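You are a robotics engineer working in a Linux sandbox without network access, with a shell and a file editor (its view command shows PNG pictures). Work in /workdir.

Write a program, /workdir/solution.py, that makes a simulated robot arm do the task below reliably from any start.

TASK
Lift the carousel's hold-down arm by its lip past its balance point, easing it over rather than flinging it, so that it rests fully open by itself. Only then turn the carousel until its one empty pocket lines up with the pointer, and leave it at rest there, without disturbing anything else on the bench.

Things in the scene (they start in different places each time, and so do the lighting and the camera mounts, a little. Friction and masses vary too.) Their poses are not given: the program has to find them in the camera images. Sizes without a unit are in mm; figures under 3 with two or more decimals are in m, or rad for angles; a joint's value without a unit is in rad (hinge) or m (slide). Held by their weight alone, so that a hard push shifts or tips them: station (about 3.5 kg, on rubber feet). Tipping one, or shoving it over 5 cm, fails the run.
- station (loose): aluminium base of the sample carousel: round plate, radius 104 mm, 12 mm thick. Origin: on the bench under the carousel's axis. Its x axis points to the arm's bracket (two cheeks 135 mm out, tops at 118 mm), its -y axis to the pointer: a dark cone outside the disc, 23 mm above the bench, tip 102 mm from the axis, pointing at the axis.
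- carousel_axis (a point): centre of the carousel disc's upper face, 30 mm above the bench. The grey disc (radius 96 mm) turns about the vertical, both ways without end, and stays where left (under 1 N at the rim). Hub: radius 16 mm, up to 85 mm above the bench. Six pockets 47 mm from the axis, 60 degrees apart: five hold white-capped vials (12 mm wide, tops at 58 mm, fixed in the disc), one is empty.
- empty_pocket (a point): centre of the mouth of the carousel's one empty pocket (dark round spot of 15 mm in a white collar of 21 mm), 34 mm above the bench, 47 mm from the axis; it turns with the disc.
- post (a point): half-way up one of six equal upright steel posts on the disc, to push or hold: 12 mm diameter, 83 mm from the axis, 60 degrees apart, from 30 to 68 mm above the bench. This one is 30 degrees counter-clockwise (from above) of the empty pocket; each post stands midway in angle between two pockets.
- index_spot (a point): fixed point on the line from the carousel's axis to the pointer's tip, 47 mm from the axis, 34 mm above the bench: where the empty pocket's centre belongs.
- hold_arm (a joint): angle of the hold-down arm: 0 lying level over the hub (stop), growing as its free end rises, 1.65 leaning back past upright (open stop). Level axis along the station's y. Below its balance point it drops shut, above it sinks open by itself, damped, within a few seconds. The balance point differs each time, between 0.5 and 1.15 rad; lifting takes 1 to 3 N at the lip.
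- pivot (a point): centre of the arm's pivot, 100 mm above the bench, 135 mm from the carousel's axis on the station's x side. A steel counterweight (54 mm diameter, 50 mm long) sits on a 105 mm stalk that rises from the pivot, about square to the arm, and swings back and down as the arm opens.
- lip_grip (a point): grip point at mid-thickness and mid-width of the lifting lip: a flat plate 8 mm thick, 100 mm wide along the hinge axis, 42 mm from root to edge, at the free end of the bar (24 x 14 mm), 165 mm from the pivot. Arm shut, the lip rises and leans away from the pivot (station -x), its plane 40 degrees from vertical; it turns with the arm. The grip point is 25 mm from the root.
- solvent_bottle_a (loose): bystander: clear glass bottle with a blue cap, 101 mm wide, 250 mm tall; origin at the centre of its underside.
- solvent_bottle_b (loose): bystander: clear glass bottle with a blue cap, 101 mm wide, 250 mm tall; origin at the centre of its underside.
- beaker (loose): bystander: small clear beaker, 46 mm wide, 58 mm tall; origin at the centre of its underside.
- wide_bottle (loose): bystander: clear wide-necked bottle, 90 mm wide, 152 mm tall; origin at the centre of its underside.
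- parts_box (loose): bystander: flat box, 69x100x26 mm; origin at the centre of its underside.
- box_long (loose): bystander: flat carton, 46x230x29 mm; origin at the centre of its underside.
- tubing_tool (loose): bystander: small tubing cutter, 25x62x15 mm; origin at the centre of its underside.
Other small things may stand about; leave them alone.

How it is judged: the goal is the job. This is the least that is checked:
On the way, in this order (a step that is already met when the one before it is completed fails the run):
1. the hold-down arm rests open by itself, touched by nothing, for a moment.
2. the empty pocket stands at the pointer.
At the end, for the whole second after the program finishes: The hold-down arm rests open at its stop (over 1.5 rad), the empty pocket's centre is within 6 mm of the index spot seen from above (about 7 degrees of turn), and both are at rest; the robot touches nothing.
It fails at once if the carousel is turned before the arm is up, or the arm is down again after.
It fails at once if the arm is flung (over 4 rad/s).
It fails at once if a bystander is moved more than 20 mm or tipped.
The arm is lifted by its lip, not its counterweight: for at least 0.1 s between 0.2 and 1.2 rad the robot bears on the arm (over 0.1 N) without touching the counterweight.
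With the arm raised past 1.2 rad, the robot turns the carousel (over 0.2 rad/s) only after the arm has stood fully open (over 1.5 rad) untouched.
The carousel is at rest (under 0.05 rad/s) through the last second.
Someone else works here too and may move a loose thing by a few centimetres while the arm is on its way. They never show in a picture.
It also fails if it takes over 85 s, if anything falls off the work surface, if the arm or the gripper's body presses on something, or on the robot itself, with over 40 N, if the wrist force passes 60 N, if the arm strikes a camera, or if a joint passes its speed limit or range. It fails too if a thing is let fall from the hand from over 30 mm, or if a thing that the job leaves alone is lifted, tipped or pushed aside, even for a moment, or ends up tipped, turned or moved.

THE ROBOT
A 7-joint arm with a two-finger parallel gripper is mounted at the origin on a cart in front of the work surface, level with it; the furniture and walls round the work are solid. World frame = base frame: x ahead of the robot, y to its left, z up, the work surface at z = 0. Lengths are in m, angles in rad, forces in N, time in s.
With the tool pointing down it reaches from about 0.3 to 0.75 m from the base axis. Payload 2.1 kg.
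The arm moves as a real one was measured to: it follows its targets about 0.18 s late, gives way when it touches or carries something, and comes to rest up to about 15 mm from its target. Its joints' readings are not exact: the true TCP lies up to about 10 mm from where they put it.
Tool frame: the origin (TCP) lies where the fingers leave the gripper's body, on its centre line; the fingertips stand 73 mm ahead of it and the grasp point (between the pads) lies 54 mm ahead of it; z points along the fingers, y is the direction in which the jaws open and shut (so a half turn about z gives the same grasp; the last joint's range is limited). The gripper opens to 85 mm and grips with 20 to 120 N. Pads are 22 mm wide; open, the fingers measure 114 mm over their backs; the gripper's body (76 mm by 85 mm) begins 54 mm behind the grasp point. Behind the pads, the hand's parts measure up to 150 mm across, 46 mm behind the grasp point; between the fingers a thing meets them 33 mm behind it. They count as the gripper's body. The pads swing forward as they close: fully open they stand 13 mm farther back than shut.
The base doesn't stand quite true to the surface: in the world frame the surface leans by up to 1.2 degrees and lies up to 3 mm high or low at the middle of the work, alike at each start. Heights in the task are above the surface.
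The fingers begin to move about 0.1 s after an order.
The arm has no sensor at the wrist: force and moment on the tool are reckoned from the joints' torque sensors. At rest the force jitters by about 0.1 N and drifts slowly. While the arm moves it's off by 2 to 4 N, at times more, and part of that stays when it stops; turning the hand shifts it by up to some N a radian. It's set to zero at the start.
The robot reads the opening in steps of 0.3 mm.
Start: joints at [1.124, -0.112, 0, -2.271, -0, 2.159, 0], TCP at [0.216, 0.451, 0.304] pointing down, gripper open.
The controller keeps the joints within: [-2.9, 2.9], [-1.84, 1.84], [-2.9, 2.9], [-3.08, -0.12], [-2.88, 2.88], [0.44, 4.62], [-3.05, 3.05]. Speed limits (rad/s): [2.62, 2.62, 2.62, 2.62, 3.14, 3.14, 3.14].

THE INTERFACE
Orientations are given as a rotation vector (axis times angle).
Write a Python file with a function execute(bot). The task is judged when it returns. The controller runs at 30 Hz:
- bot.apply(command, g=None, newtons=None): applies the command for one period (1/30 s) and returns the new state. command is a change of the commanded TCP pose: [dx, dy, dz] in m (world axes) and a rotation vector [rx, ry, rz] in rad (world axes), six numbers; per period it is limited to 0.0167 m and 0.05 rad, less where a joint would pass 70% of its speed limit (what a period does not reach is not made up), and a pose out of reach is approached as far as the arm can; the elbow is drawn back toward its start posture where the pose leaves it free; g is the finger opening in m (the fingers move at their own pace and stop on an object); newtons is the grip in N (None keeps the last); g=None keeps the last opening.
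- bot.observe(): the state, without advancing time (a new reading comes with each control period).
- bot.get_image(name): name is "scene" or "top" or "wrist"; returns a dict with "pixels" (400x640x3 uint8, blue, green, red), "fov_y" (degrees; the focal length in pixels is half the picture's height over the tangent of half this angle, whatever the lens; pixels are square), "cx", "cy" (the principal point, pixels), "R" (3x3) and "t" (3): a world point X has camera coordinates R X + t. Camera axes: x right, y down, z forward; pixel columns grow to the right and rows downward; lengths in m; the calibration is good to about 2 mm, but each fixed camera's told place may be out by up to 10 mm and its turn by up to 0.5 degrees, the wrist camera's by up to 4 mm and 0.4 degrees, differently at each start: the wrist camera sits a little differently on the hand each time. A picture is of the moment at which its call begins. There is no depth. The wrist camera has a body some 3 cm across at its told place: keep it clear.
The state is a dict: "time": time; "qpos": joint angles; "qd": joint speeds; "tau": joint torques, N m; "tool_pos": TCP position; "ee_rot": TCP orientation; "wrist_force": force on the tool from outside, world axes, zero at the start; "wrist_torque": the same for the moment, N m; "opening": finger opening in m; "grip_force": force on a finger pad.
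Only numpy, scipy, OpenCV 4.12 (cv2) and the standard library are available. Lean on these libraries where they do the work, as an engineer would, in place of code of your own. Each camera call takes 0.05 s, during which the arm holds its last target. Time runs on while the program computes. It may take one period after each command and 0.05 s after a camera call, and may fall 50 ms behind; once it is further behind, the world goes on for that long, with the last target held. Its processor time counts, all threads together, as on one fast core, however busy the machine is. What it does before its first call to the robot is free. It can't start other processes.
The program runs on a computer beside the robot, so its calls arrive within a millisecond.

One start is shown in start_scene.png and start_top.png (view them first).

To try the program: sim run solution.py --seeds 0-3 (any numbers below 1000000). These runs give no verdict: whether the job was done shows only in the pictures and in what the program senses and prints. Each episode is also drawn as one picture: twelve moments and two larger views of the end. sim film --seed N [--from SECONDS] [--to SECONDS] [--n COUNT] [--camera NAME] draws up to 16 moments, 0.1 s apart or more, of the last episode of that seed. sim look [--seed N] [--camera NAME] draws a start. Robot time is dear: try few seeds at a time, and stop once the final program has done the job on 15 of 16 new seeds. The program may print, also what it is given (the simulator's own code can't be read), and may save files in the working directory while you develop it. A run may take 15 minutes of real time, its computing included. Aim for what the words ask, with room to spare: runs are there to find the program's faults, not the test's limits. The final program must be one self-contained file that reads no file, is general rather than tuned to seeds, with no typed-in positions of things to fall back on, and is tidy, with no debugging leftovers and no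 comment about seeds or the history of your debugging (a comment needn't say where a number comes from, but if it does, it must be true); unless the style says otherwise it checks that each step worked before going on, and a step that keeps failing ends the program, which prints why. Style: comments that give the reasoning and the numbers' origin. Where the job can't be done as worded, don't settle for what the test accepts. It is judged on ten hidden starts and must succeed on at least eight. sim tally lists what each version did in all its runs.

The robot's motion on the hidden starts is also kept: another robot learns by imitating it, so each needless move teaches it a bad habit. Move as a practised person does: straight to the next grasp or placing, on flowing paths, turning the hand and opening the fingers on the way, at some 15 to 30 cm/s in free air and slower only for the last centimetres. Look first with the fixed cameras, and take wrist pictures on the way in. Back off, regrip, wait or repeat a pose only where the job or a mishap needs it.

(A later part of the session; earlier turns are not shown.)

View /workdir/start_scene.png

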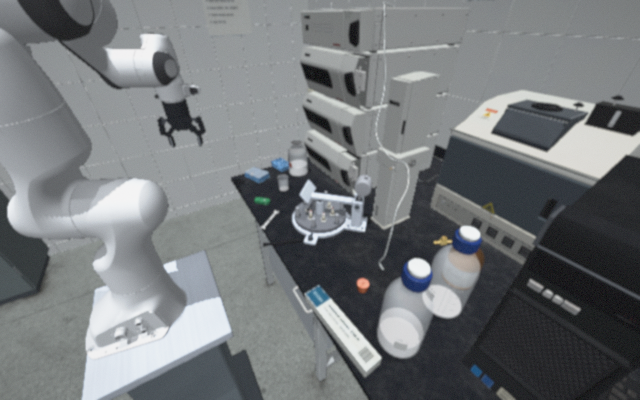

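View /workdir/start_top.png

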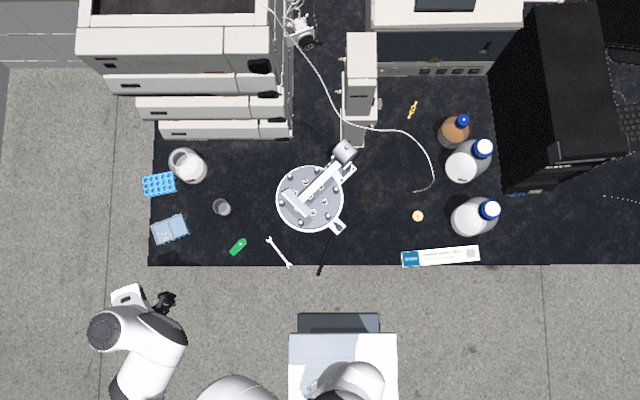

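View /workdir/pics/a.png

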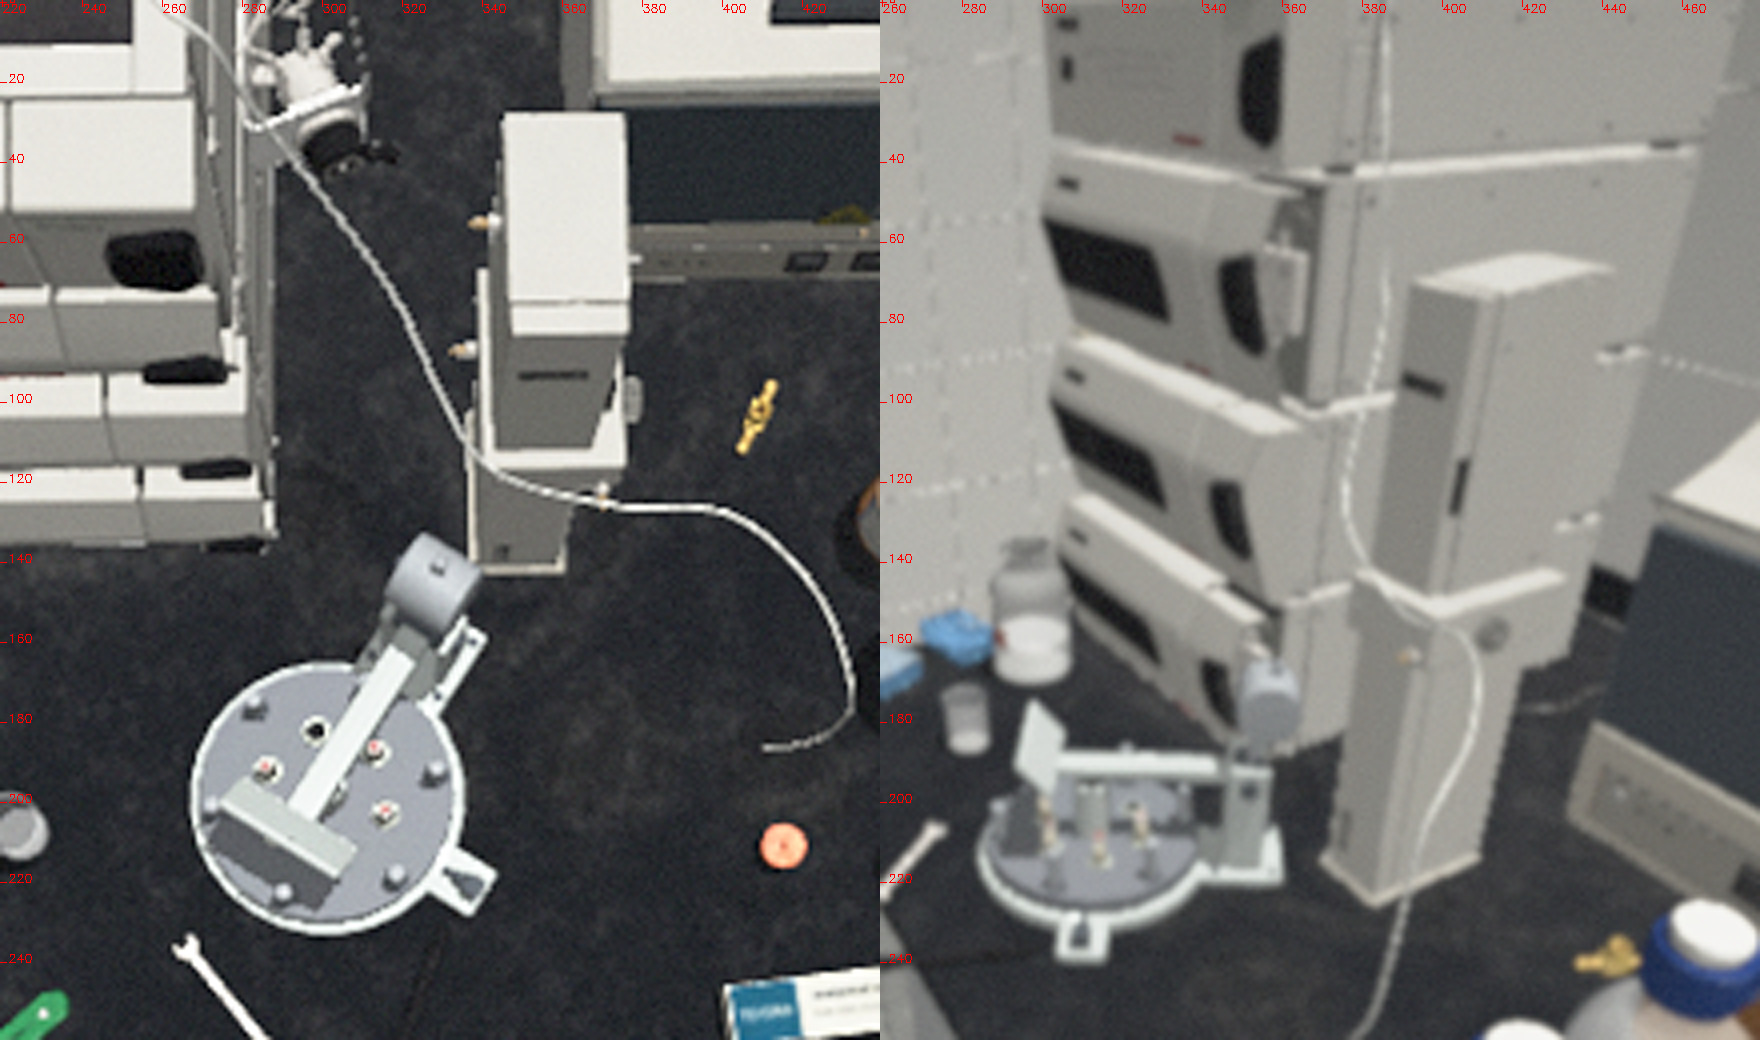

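```bash
cd /workdir; cat > u.py <<'E'
import pickle,cv2,numpy as np
np.set_printoptions(precision=4,suppress=True,linewidth=160)
def ray(c,u,v):
    f=200/np.tan(np.radians(c['fov_y'])/2)
    d=c['R'].T@np.array([(u-c['cx'])/f,(v-c['cy'])/f,1]);return -c['R'].T@c['t'],d/np.linalg.norm(d)
def tri(*rs):
    A=sum(np.eye(3)-np.outer(d,d) for o,d in rs);b=sum((np.eye(3)-np.outer(d,d))@o for o,d in rs)
    p=np.linalg.solve(A,b);return p,[round(np.linalg.norm(np.cross(p-o,d)),4) for o,d in rs]
E
cat > v3.py <<'E'
from u import *
d=pickle.load(open('data/s1.pkl','rb'))
T=lambda x,y:ray(d['top'],220+x/4-.5,y/4-.5);S=lambda x,y:ray(d['scene'],260+(x-880)/4-.5,y/4-.5)
for n,a,b in [('col top L',(514,333),(1412,282)),('col top R',(628,333),(1480,297)),('col base R',(565,573),(1374,906)),('col base L',(472,573),(1322,860)),('mid R',(625,465),(1440,615)),('tube end',(765,748),(1355,1035)),('stack2',(243,362),(1297,430)),('cw top',(437,565),(1270,665)),('lipcorner',(218,800),(1033,703)),('lipcorner2',(338,878),(1022,745))]:
    print(n,tri(T(*a),S(*b)))
sp=[(1385,250),(1365,390),(1347,490),(1365,565),(1420,615),(1470,650),(1478,700),(1455,770),(1420,840),(1400,930)]
tp=np.array([(300,170),(400,300),(440,400),(480,460),(540,490),(600,505),(720,512),(790,555),(835,630),(853,700),(830,738),(765,748)],float)
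tp=np.vstack([np.linspace(a,b,20) for a,b in zip(tp,tp[1:])])
for s in sp:
    print(s,min([tri(T(*t),S(*s)) for t in tp],key=lambda r:r[1][0]))
E
python3 v3.py
```

```text
col top L (array([ 0.7102, -0.0038,  0.486 ]), [np.float64(0.0076), np.float64(0.0076)])
col top R (array([ 0.7085, -0.0648,  0.4864]), [np.float64(0.0076), np.float64(0.0076)])
col base R (array([ 0.715 , -0.0645, -0.0002]), [np.float64(0.0091), np.float64(0.0091)])
col base L (array([0.7162, 0.008 , 0.0005]), [np.float64(0.0088), np.float64(0.0088)])
mid R (array([ 0.7047, -0.0834,  0.2851]), [np.float64(0.0092), np.float64(0.0092)])
tube end (array([ 0.5654, -0.2045,  0.0502]), [np.float64(0.0099), np.float64(0.0099)])
stack2 (array([0.7542, 0.1532, 0.3468]), [np.float64(0.0093), np.float64(0.0093)])
cw top (array([0.6627, 0.0392, 0.2012]), [np.float64(0.005), np.float64(0.005)])
lipcorner (array([0.5201, 0.1947, 0.1275]), [np.float64(0.007), np.float64(0.007)])
lipcorner2 (array([0.465 , 0.1097, 0.1455]), [np.float64(0.0108), np.float64(0.0108)])
(1385, 250) (array([0.7993, 0.1134, 0.4871]), [np.float64(0.0012), np.float64(0.0012)])
(1365, 390) (array([0.7496, 0.0586, 0.4027]), [np.float64(0.0001), np.float64(0.0001)])
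(1347, 490) (array([ 0.5302, -0.1771,  0.4321]), [np.float64(0.0002), np.float64(0.0002)])
(1365, 565) (array([0.7597, 0.0421, 0.2677]), [np.float64(0.0), np.float64(0.0)])
(1420, 615) (array([0.8678, 0.074 , 0.1858]), [np.float64(0.0001), np.float64(0.0001)])
(1470, 650) (array([ 0.6328, -0.1776,  0.3178]), [np.float64(0.0074), np.float64(0.0074)])
(1478, 700) (array([ 0.6422, -0.1839,  0.2845]), [np.float64(0.0073), np.float64(0.0073)])
(1455, 770) (array([ 0.6928, -0.146 ,  0.1969]), [np.float64(0.0002), np.float64(0.0002)])
(1420, 840) (array([ 0.5846, -0.2208,  0.2247]), [np.float64(0.0003), np.float64(0.0003)])
(1400, 930) (array([ 0.5643, -0.237 ,  0.1747]), [np.float64(0.0001), np.float64(0.0001)])
```

```bash
cd /workdir; cat > exp1.py <<'E'
import numpy as np, pickle, cv2, time
from scipy.spatial.transform import Rotation as Ro, Slerp
def proj(c,P):
    f=200/np.tan(np.radians(c['fov_y'])/2);q=P@c['R'].T+c['t']
    return q[...,:2]/q[...,2:]*f+[c['cx'],c['cy']]
def coarse(c):
    s=.003;xs=np.arange(.25,.85,s);ys=np.arange(-.4,.5,s)
    X,Y=np.meshgrid(xs,ys);uv=proj(c,np.dstack([X,Y,X*0+.012])).astype(np.float32)
    g=cv2.remap(cv2.cvtColor(c['pixels'],cv2.COLOR_BGR2GRAY),uv[...,0],uv[...,1],cv2.INTER_LINEAR)
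    b=np.clip((g.astype(np.float32)-60)/50,0,1)
    k=np.arange(-60,61)*s;x,y=np.meshgrid(k,k);best=(-1,)
    for a in np.radians(np.arange(0,360,4)):
        u=x*np.cos(a)+y*np.sin(a);v=-x*np.sin(a)+y*np.cos(a)
        m=((u*u+v*v<.104**2)|((abs(u)<.018)&(v<0)&(v>-.14))|((abs(v)<.035)&(u>0)&(u<.16))).astype(np.uint8)
        r=cv2.dilate(m,np.ones((11,11),np.uint8))-m
        t=(m/m.sum()-r/r.sum()).astype(np.float32)
        _,mx,_,l=cv2.minMaxLoc(cv2.filter2D(b,-1,t))
        if mx>best[0]:best=(mx,xs[l[0]],ys[l[1]],a)
    return best
def execute(bot):
    s=bot.observe();log=[];ims=[]
    def snap(tag,names=('wrist',)):
        for n in names:
            st=bot.observe();c=bot.get_image(n);ims.append((tag,n,c,st))
    snap('start',('top','scene','wrist'))
    b=coarse(ims[0][2]);print(b)
    o=np.array([b[1],b[2],0]);Rs=Ro.from_euler('z',b[3])
    def pose(tip,tilt,yaw=np.pi/2):
        R=Rs*Ro.from_euler('y',-tilt)*Ro.from_euler('z',yaw)*Ro.from_euler('x',np.pi)
        return o+Rs.apply(tip)-R.apply([0,0,.073]),R
    cur=[s['tool_pos'].copy(),Ro.from_rotvec(s['ee_rot'])]
    def go(p,R,T,g=None,pics=0,tag=''):
        p0=cur[0].copy();sl=Slerp([0,1],Ro.concatenate([cur[1],R]));n=int(T*30)
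        for i in range(1,n+25):
            u=min(i/n,1);u=u**3*(10-15*u+6*u*u);pp=p0+(p-p0)*u;RR=sl(u)
            st=bot.apply(np.r_[pp-cur[0],(RR*cur[1].inv()).as_rotvec()],g=g);cur[:]=pp,RR
            log.append((pp,RR.as_rotvec(),st))
            if pics and i%pics==0 and n/2<i<n:snap(tag+'_mv')
        print(tag,'err',(st['tool_pos']-p).round(4),(Ro.from_rotvec(st['ee_rot'])*R.inv()).as_rotvec().round(3),st['qpos'].round(2),st['wrist_force'].round(1))
    go(*pose([-.13,0,.19],.8),2.6,0,12,'far');snap('far',('wrist','top','scene'))
    go(*pose([-.08,0,.135],.95),1,0,0,'near');snap('near',('wrist','top','scene'))
    go(*pose([-.07,0,.22],0),1.8,.06,0,'above');snap('above',('wrist','top','scene'))
    go(*pose([-.03,0,.25],0,0),2,.06,0,'above2');snap('above2')
    go(*pose([.02,-.07,.27],-.0,1.2),2,.06,0,'above3');snap('above3')
    pickle.dump((b,log,ims),open('/workdir/data/e1_%.0f.pkl'%(b[1]*1000),'wb'))
E
sim run exp1.py --seeds 1-2; ls data pics
```

```text
seed 1: ran (16.02 s, 0.47 s of it while the program computed)
  peaks (forces smoothed over 0.04 s; joint_speed as a share of its limit): {'wrist_N': 1.06, 'joint_speed': 0.62}
  printed:
    (0.7725743651390076, np.float64(0.5320000000000003), np.float64(0.12500000000000044), np.float64(5.724679946541401))
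    far err [0.0025 0.0022 0.0009] [-0.005  0.016 -0.009] [ 0.7  -0.2   0.04 -2.63 -1.12  2.28  0.57] [-4.4  4.5  1.8]
    near err [-0.0059 -0.0027 -0.0016] [ 0.006  0.024 -0.006] [ 0.62  0.01  0.05 -2.61 -1.47  2.28  0.89] [-5.5  3.7  3.4]
    above err [-0.0033 -0.0018 -0.0013] [-0.013 -0.021 -0.019] [ 0.52 -0.12 -0.19 -2.31 -0.05  2.21 -0.62] [-0.1  0.1  1.6]
    above2 err [-0.0032 -0.0038 -0.0017] [-0.013 -0.017  0.02 ] [ 0.34 -0.07 -0.07 -2.18 -0.02  2.12  0.82] [-5.9  2.3 -1. ]
    above3 err [ 0.0024  0.0011 -0.0067] [-0.011 -0.008 -0.023] [ 0.22 -0.1  -0.11 -2.17 -0.02  2.08 -0.49] [-1.7  1.7 -1.3]
seed 2: ran (16.01 s, 0.46 s of it while the program computed)
  peaks (forces smoothed over 0.04 s; joint_speed as a share of its limit): {'wrist_N': 1.05, 'joint_speed': 0.44}; upsets: ['station was moved 19 mm at 5.0 s']
  printed:
    (0.7275255918502808, np.float64(0.5710000000000003), np.float64(0.0770000000000004), np.float64(5.305800926062762))
    far err [-0.0063 -0.0008 -0.0014] [0.021 0.021 0.004] [ 0.81  0.1  -0.14 -2.26 -0.89  2.07  0.64] [ 0.1 -1.6  2.3]
    near err [-0.0061 -0.0029 -0.0001] [ 0.006  0.02  -0.011] [ 0.79  0.27 -0.17 -2.25 -1.09  2.08  0.82] [-2.6  0.2  2.6]
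    above err [-0.0013 -0.0012 -0.003 ] [-0.019 -0.016 -0.019] [ 0.42  0.04 -0.17 -2.14 -0.02  2.18 -0.31] [-0.  -2.2 -0.2]
    above2 err [-0.004  -0.0031 -0.0016] [-0.012 -0.014  0.019] [ 0.29  0.04 -0.11 -2.05 -0.01  2.1   1.14] [-2.5 -2.4 -0.4]
    above3 err [ 0.01    0.002  -0.0019] [-0.006 -0.004 -0.025] [ 0.14 -0.05 -0.09 -2.1  -0.01  2.05 -0.15] [ 0.7 -0.9 -1.5]
seed 1 drawn, picture: /workdir/pics/film_10_1.png
seed 2 drawn, picture: /workdir/pics/film_10_2.png
2 run
data:
e1_532.pkl
e1_571.pkl
s0.pkl
s1.pkl
s2.pkl
s3.pkl
s4.pkl
s5.pkl
s6.pkl
s7.pkl

pics:
a.png
film_10_1.png
film_10_2.png
look_1.png
look_2.png
look_3.png
look_4.png
look_5.png
ms.png
mt.png
```

```bash
cd /workdir; cat > v4.py <<'E'
from u import *
for f in ('532','571'):
    b,log,ims=pickle.load(open(f'data/e1_{f}.pkl','rb'))
    L=[]
    for i,(tag,n,c,st) in enumerate(ims):
        if tag=='start':continue
        im=c['pixels'].copy();cv2.putText(im,f'{i} {tag} {st["time"]:.1f}',(5,20),0,.6,(0,0,255),2);L.append(im)
    while len(L)%3:L.append(L[0]*0)
    cv2.imwrite(f'pics/e{f}.png',np.vstack([np.hstack(L[i:i+3]) for i in range(0,len(L),3)]))
E
python3 v4.py
```

View /workdir/pics/e532.png

View /workdir/pics/e571.png

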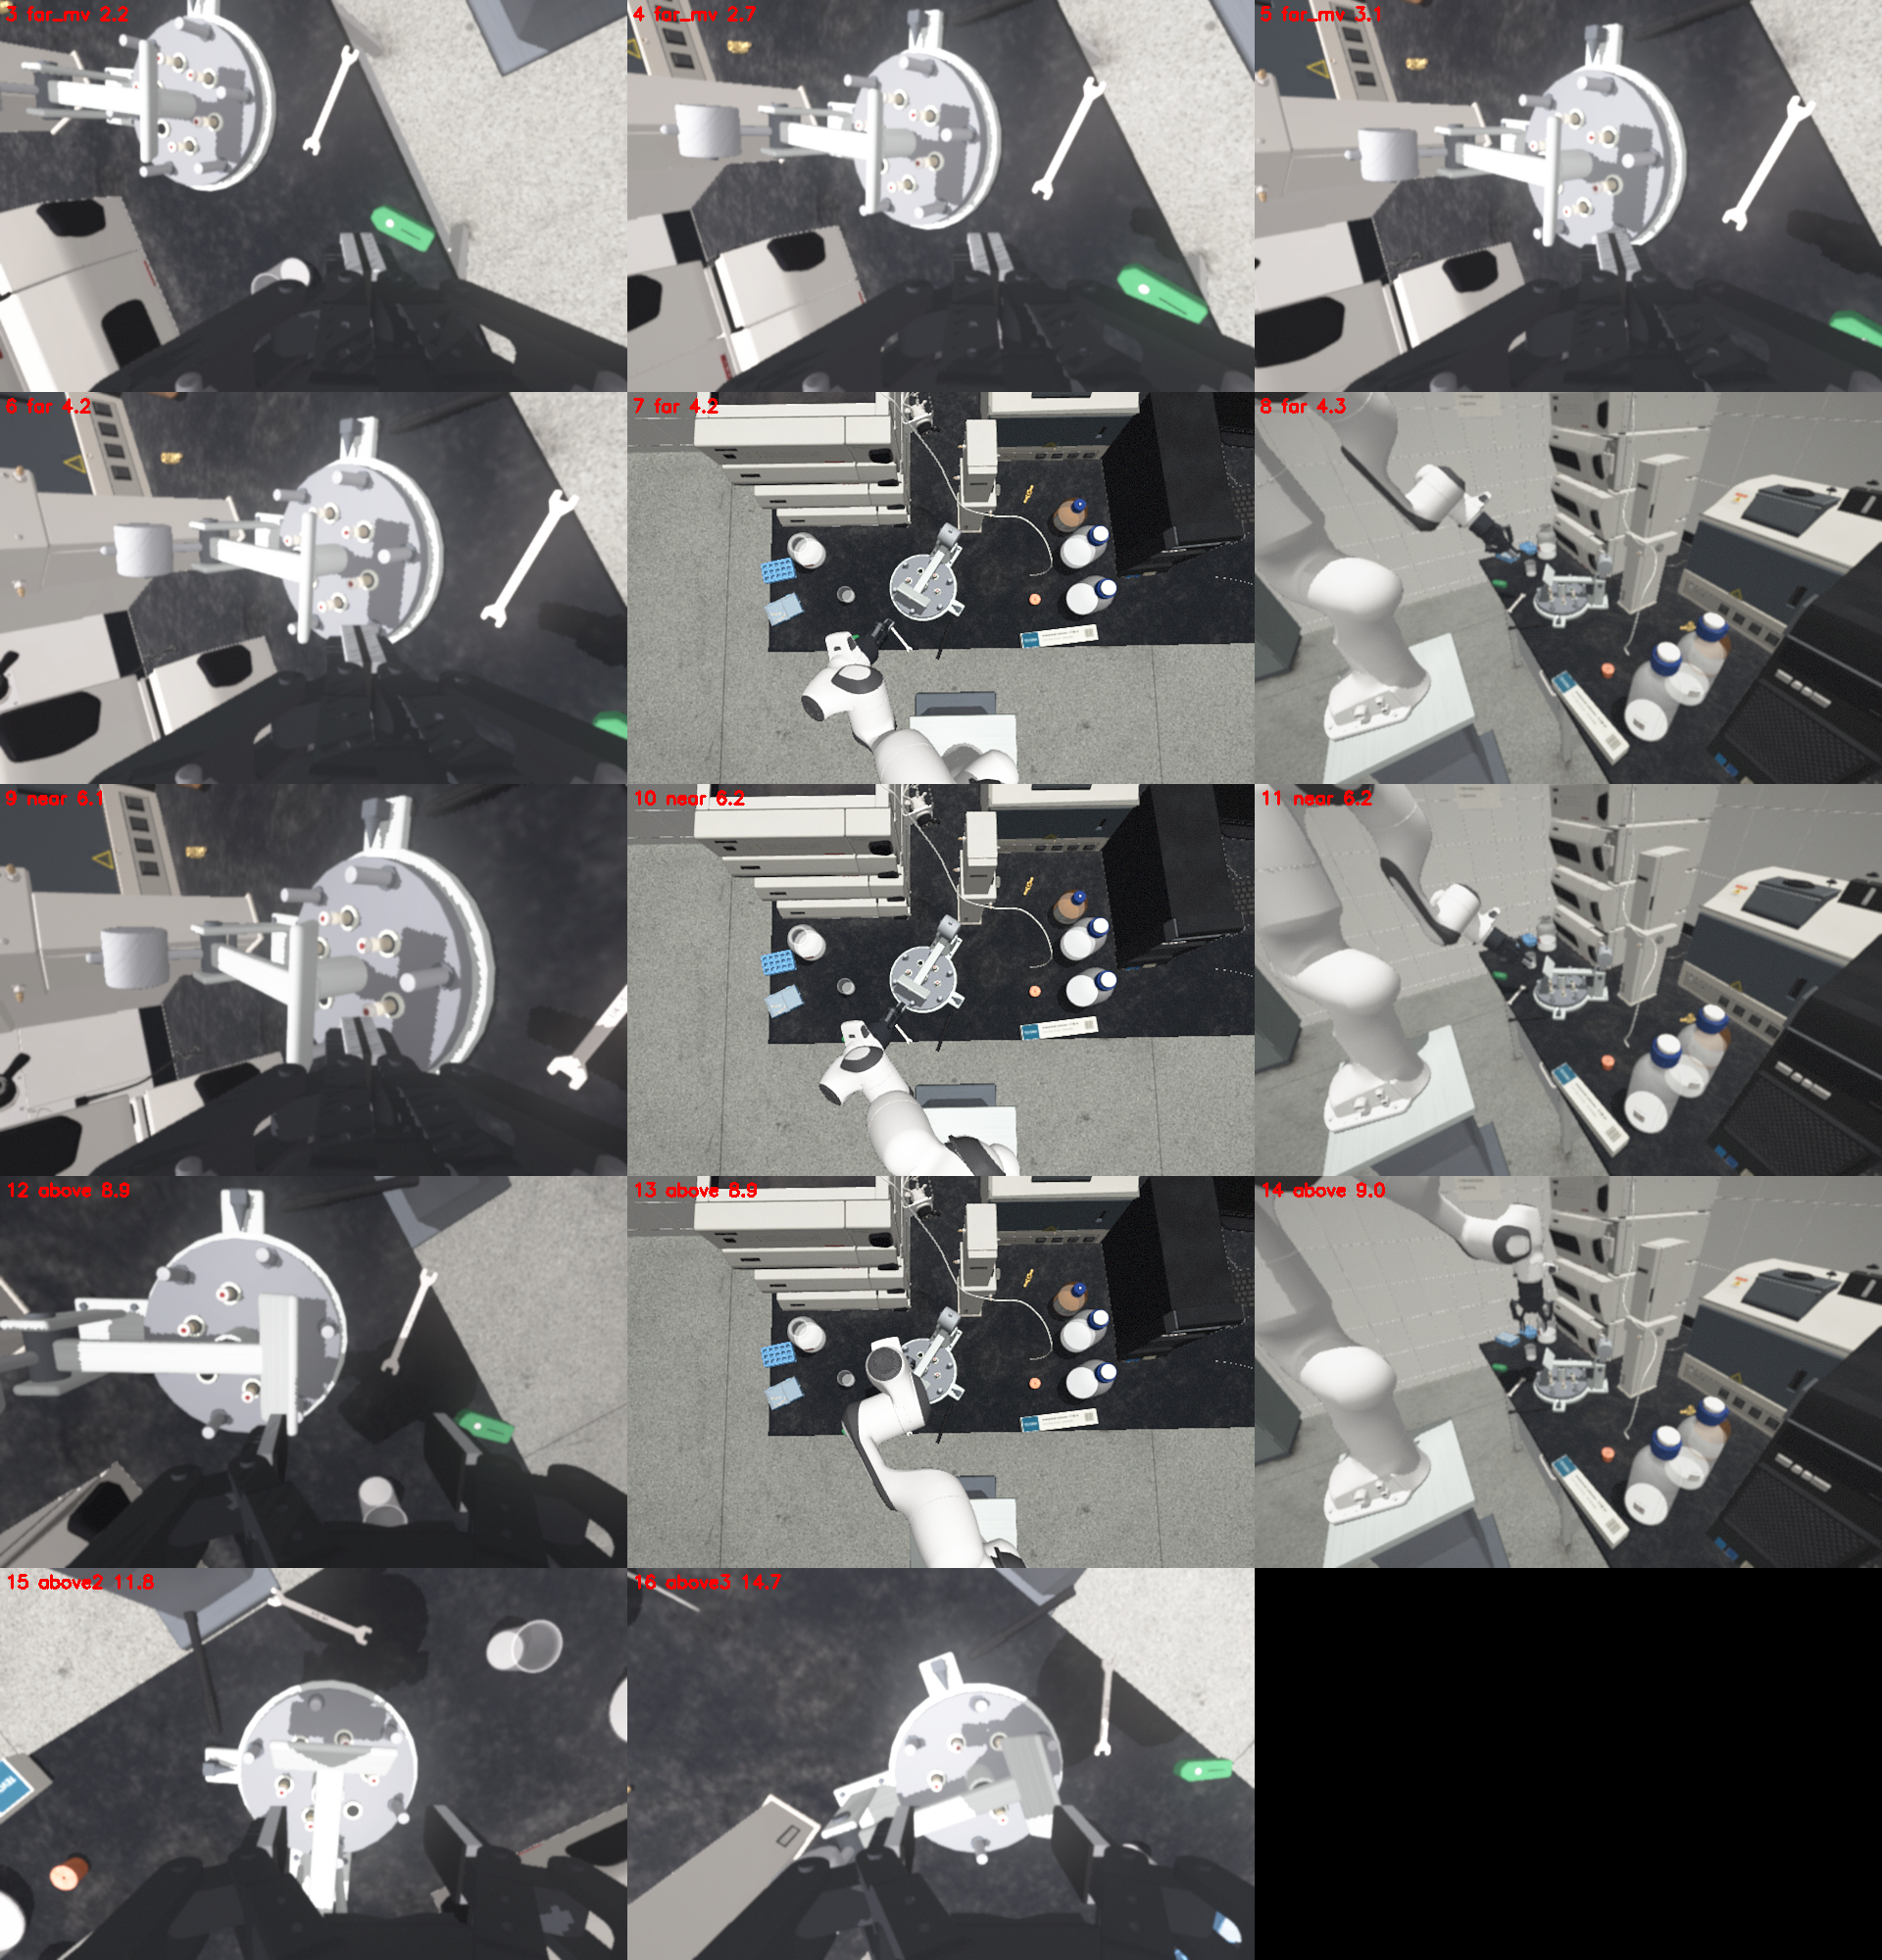

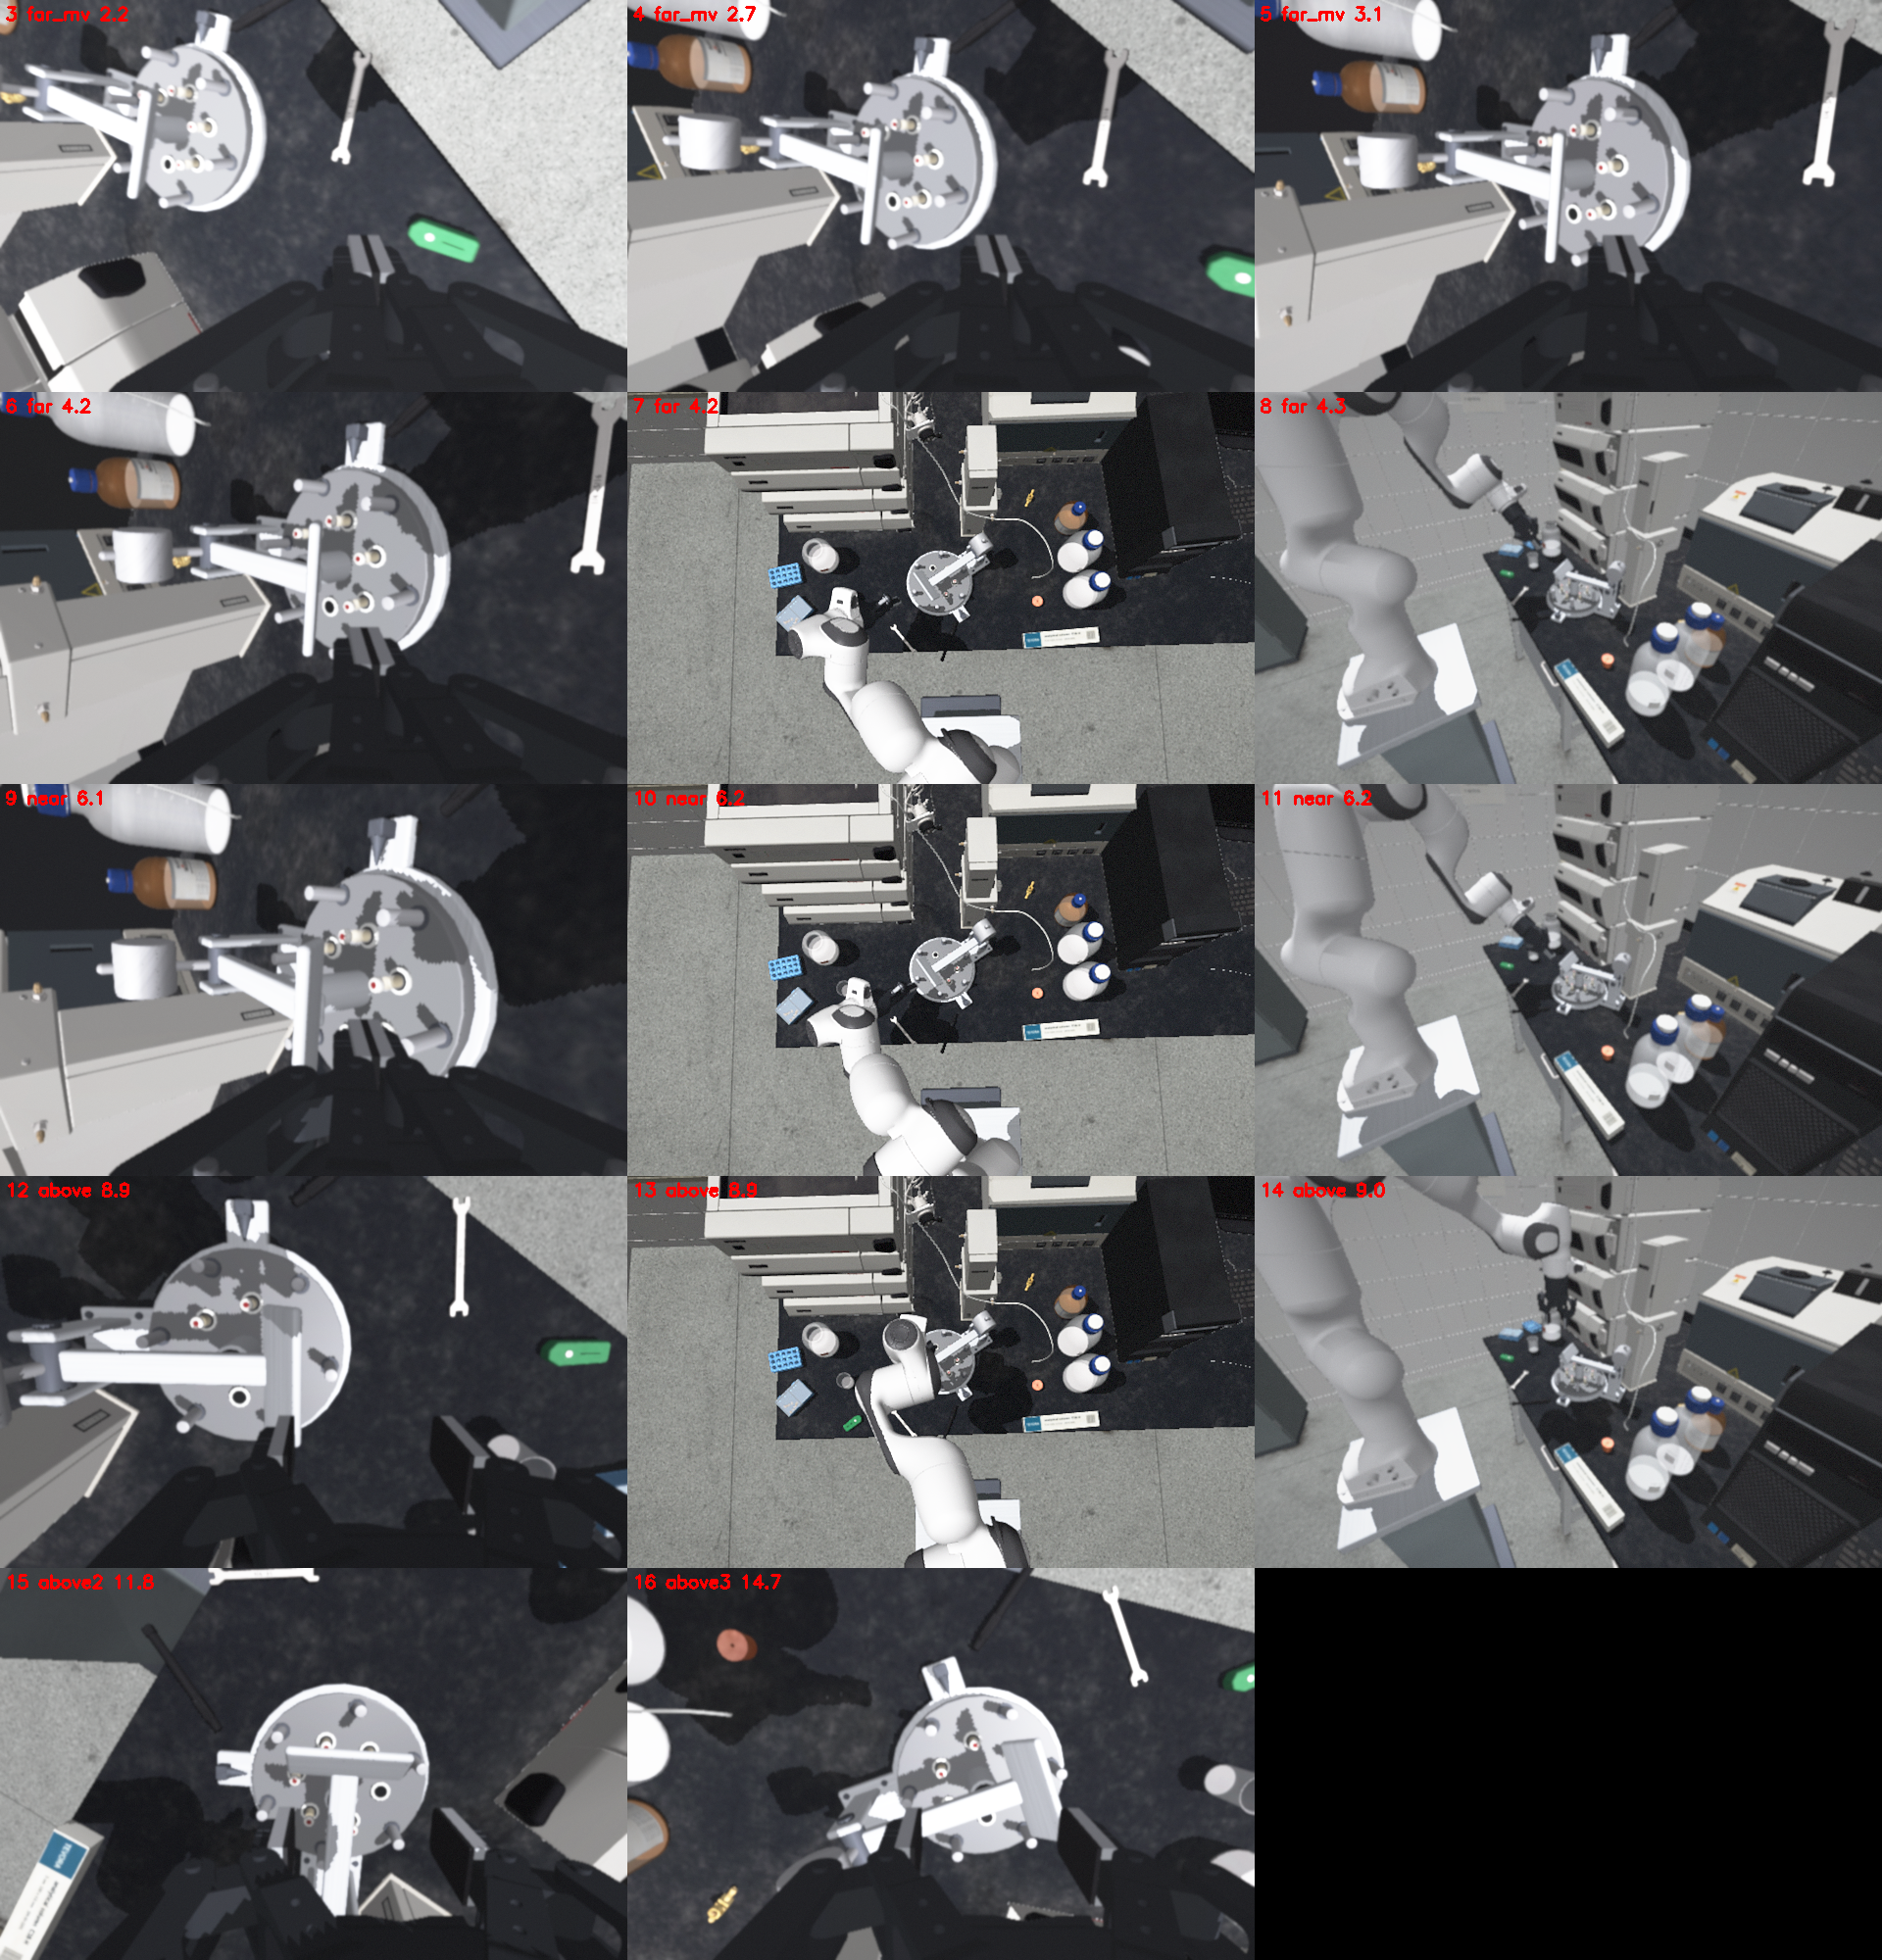

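```bash
cd /workdir; cat > v5.py <<'E'
from u import *
b,log,a=pickle.load(open(f'data/e1_532.pkl','rb'));b,log2,c=pickle.load(open(f'data/e1_571.pkl','rb'))
z=lambda im,x,y:cv2.resize(im[2]['pixels'][y:y+300,x:x+440],None,fx=2.2,fy=2.2,interpolation=cv2.INTER_CUBIC)
cv2.imwrite('pics/a.png',np.vstack([np.hstack([z(a[9],80,0),z(a[12],0,0)]),np.hstack([z(c[9],80,0),z(c[16],100,50)])]))
for lg in (log,log2):
  P=np.array([l[0] for l in lg]);M=np.array([l[2]['tool_pos'] for l in lg]);t=np.array([l[2]['time'] for l in lg])
  for lag in (.1,.14,.18,.22):
    e=M-np.array([np.interp(t-lag,t,P[:,k]) for k in range(3)]).T;print(lag,np.sqrt((e**2).mean(0)),abs(e).max(0))
lag=.18;e=M-np.array([np.interp(t-lag,t,P[:,k]) for k in range(3)]).T
for i in range(0,230,5):print(round(t[i],2),P[i],(e[i]*1000).round(1),lg[i][2]['wrist_force'].round(1),round(lg[i][2]['opening'],4))
E
python3 v5.py
```

View /workdir/pics/a.png

```text
0.1 [0.0042 0.0063 0.0062] [0.0116 0.0197 0.0209]
0.14 [0.0038 0.0046 0.0049] [0.0106 0.0133 0.0166]
0.18 [0.004  0.0033 0.0039] [0.0097 0.0074 0.0126]
0.22 [0.0046 0.0029 0.0034] [0.0126 0.0059 0.0091]
0.1 [0.0071 0.0049 0.0054] [0.0157 0.0141 0.0173]
0.14 [0.006  0.0033 0.0041] [0.0122 0.0082 0.013 ]
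0.18 [0.0055 0.0025 0.0028] [0.0112 0.004  0.0093]
0.22 [0.0057 0.0031 0.0021] [0.0103 0.0088 0.0061]
0.64 [0.2162 0.4512 0.3047] [-0.  0.  0.] [ 0.1 -0.1 -0. ] 0.0853
0.81 [0.2172 0.4503 0.3044] [-0.  0.  0.] [ 0.1 -0.   0.2] 0.0731
0.98 [0.2219 0.4462 0.3032] [-0.7  0.7  0.2] [-0.2  0.1  0.3] 0.0492
1.14 [0.2319 0.4374 0.3007] [-1.1  2.6  1.3] [-1.  -1.2  1.3] 0.0229
1.31 [0.2478 0.4234 0.2967] [0.7 3.9 2.4] [-0.8  0.5  1.3] 0.0003
1.48 [0.2693 0.4044 0.2913] [2.1 3.8 2.2] [ 0.1 -0.9 -1.2] 0.0
1.64 [0.2953 0.3814 0.2847] [2.8 3.1 2.2] [-0.8 -1.6  0.2] 0.0
1.81 [0.3245 0.3557 0.2774] [3.1 2.1 2.7] [-1.1 -1.3 -1. ] 0.0
1.98 [0.3547 0.329  0.2697] [3.1 1.2 3. ] [-0.2 -0.1 -0.1] 0.0
2.14 [0.3842 0.303  0.2623] [2.7 0.5 2.9] [-1.3 -0.8  0.6] 0.0
2.36 [0.4111 0.2793 0.2555] [-1.7  0.6  1.2] [-0.7 -1.   0.9] 0.0
2.52 [0.4336 0.2594 0.2498] [-2.4 -3.3 -1.2] [-1.1  0.6 -1. ] 0.0
2.74 [0.4507 0.2444 0.2455] [-6.9 -3.6 -1. ] [ 0.9 -1.   1.5] 0.0
2.91 [0.4618 0.2346 0.2427] [-6.2 -3.8 -1.9] [-1.4 -0.1 -0.5] 0.0
3.08 [0.4674 0.2296 0.2413] [-7.4 -1.9 -1.5] [-1.  -1.4  0.1] 0.0
3.29 [0.469  0.2282 0.2409] [-7.4 -0.8 -1.9] [-0.1 -1.4  1.2] 0.0
3.46 [0.469  0.2282 0.2409] [-7.  -0.4 -1.9] [ 0.3 -1.3  1.3] 0.0
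3.62 [0.469  0.2282 0.2409] [-6.8 -0.3 -1.6] [ 0.3 -1.7  1.8] 0.0
3.79 [0.469  0.2282 0.2409] [-6.6 -0.3 -1.4] [ 0.2 -1.6  1.9] 0.0
3.96 [0.469  0.2282 0.2409] [-6.5 -0.6 -1.4] [ 0.  -1.5  2. ] 0.0
4.12 [0.469  0.2282 0.2409] [-6.4 -0.8 -1.4] [ 0.3 -1.7  2.3] 0.0
4.44 [0.4695 0.2275 0.2396] [-6.2 -1.1 -1.4] [ 0.6 -1.4  2.4] 0.0
4.61 [0.4729 0.2224 0.2305] [-5.7 -1.4 -1. ] [ 0.5 -1.1  3.3] 0.0
4.78 [0.4795 0.2126 0.2131] [-5.3 -1.1  1.7] [ 1.3 -0.7  2.2] 0.0
4.94 [0.4868 0.2019 0.194 ] [-5.8 -1.   3.8] [-0.4 -0.9  2.4] 0.0
5.11 [0.4917 0.1946 0.1811] [-7.2 -2.   3. ] [-0.3 -0.6  0.6] 0.0
5.28 [0.4931 0.1926 0.1775] [-8.9 -2.9 -0. ] [-1.6 -0.7  1.1] 0.0
5.44 [0.4931 0.1926 0.1775] [-8.7 -2.9 -1.7] [-2.7  0.3  2. ] 0.0
5.61 [0.4931 0.1926 0.1775] [-7.4 -2.3 -0.8] [-2.7  0.1  2.1] 0.0
5.78 [0.4931 0.1926 0.1775] [-6.6 -2.2 -0.1] [-2.6 -0.3  2.5] 0.0
5.94 [0.4931 0.1926 0.1775] [-6.4 -2.6 -0.1] [-2.8  0.2  2.7] 0.0
6.11 [0.4931 0.1926 0.1775] [-6.1 -2.9 -0.1] [-2.6  0.2  2.6] 0.0
6.42 [0.4933 0.1922 0.1783] [-5.8 -3.2 -0.1] [-2.3 -0.1  2.5] 0.0084
6.59 [0.4949 0.1898 0.1829] [-5.2 -2.7 -1. ] [-2.9 -0.   2.3] 0.0334
6.76 [0.4983 0.1848 0.1931] [-2.9 -0.2 -4.9] [-1.5 -0.1  0.8] 0.058
6.92 [0.5034 0.1772 0.2084] [-0.7  2.8 -8.9] [-1.7  0.4  0.3] 0.06
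7.09 [0.5098 0.1678 0.2272] [ 2.3  3.7 -8.6] [-2.2 -0.9  0.3] 0.06
7.26 [0.5165 0.1578 0.2472] [ 3.6  2.2 -6.2] [-2.8 -0.1  0.7] 0.06
7.42 [0.5226 0.1487 0.2655] [ 1.1 -0.6 -4.6] [-1.  -0.9 -0.1] 0.06
7.59 [0.5275 0.1416 0.2799] [ 0.6 -1.4 -3.6] [-0.8 -1.6  1. ] 0.06
7.76 [0.5305 0.1371 0.2889] [ 0.1 -2.6 -3.9] [-1.1 -2.2 -0.7] 0.06
7.92 [0.5317 0.1352 0.2926] [-0.2 -2.9 -3.9] [-0.5 -2.4 -1.1] 0.06
8.09 [0.5319 0.135  0.293 ] [-0.4 -3.2 -3. ] [-0.3 -1.7  0.5] 0.06
8.26 [0.5319 0.135  0.293 ] [-0.8 -2.5 -2.7] [-0.7 -1.7 -0.3] 0.06
8.43 [0.5319 0.135  0.293 ] [-1.2 -1.3 -2.9] [-0.1 -1.8 -0. ] 0.06
8.59 [0.5319 0.135  0.293 ] [-1.3 -1.  -2.9] [-0.1 -2.  -0.2] 0.06
```

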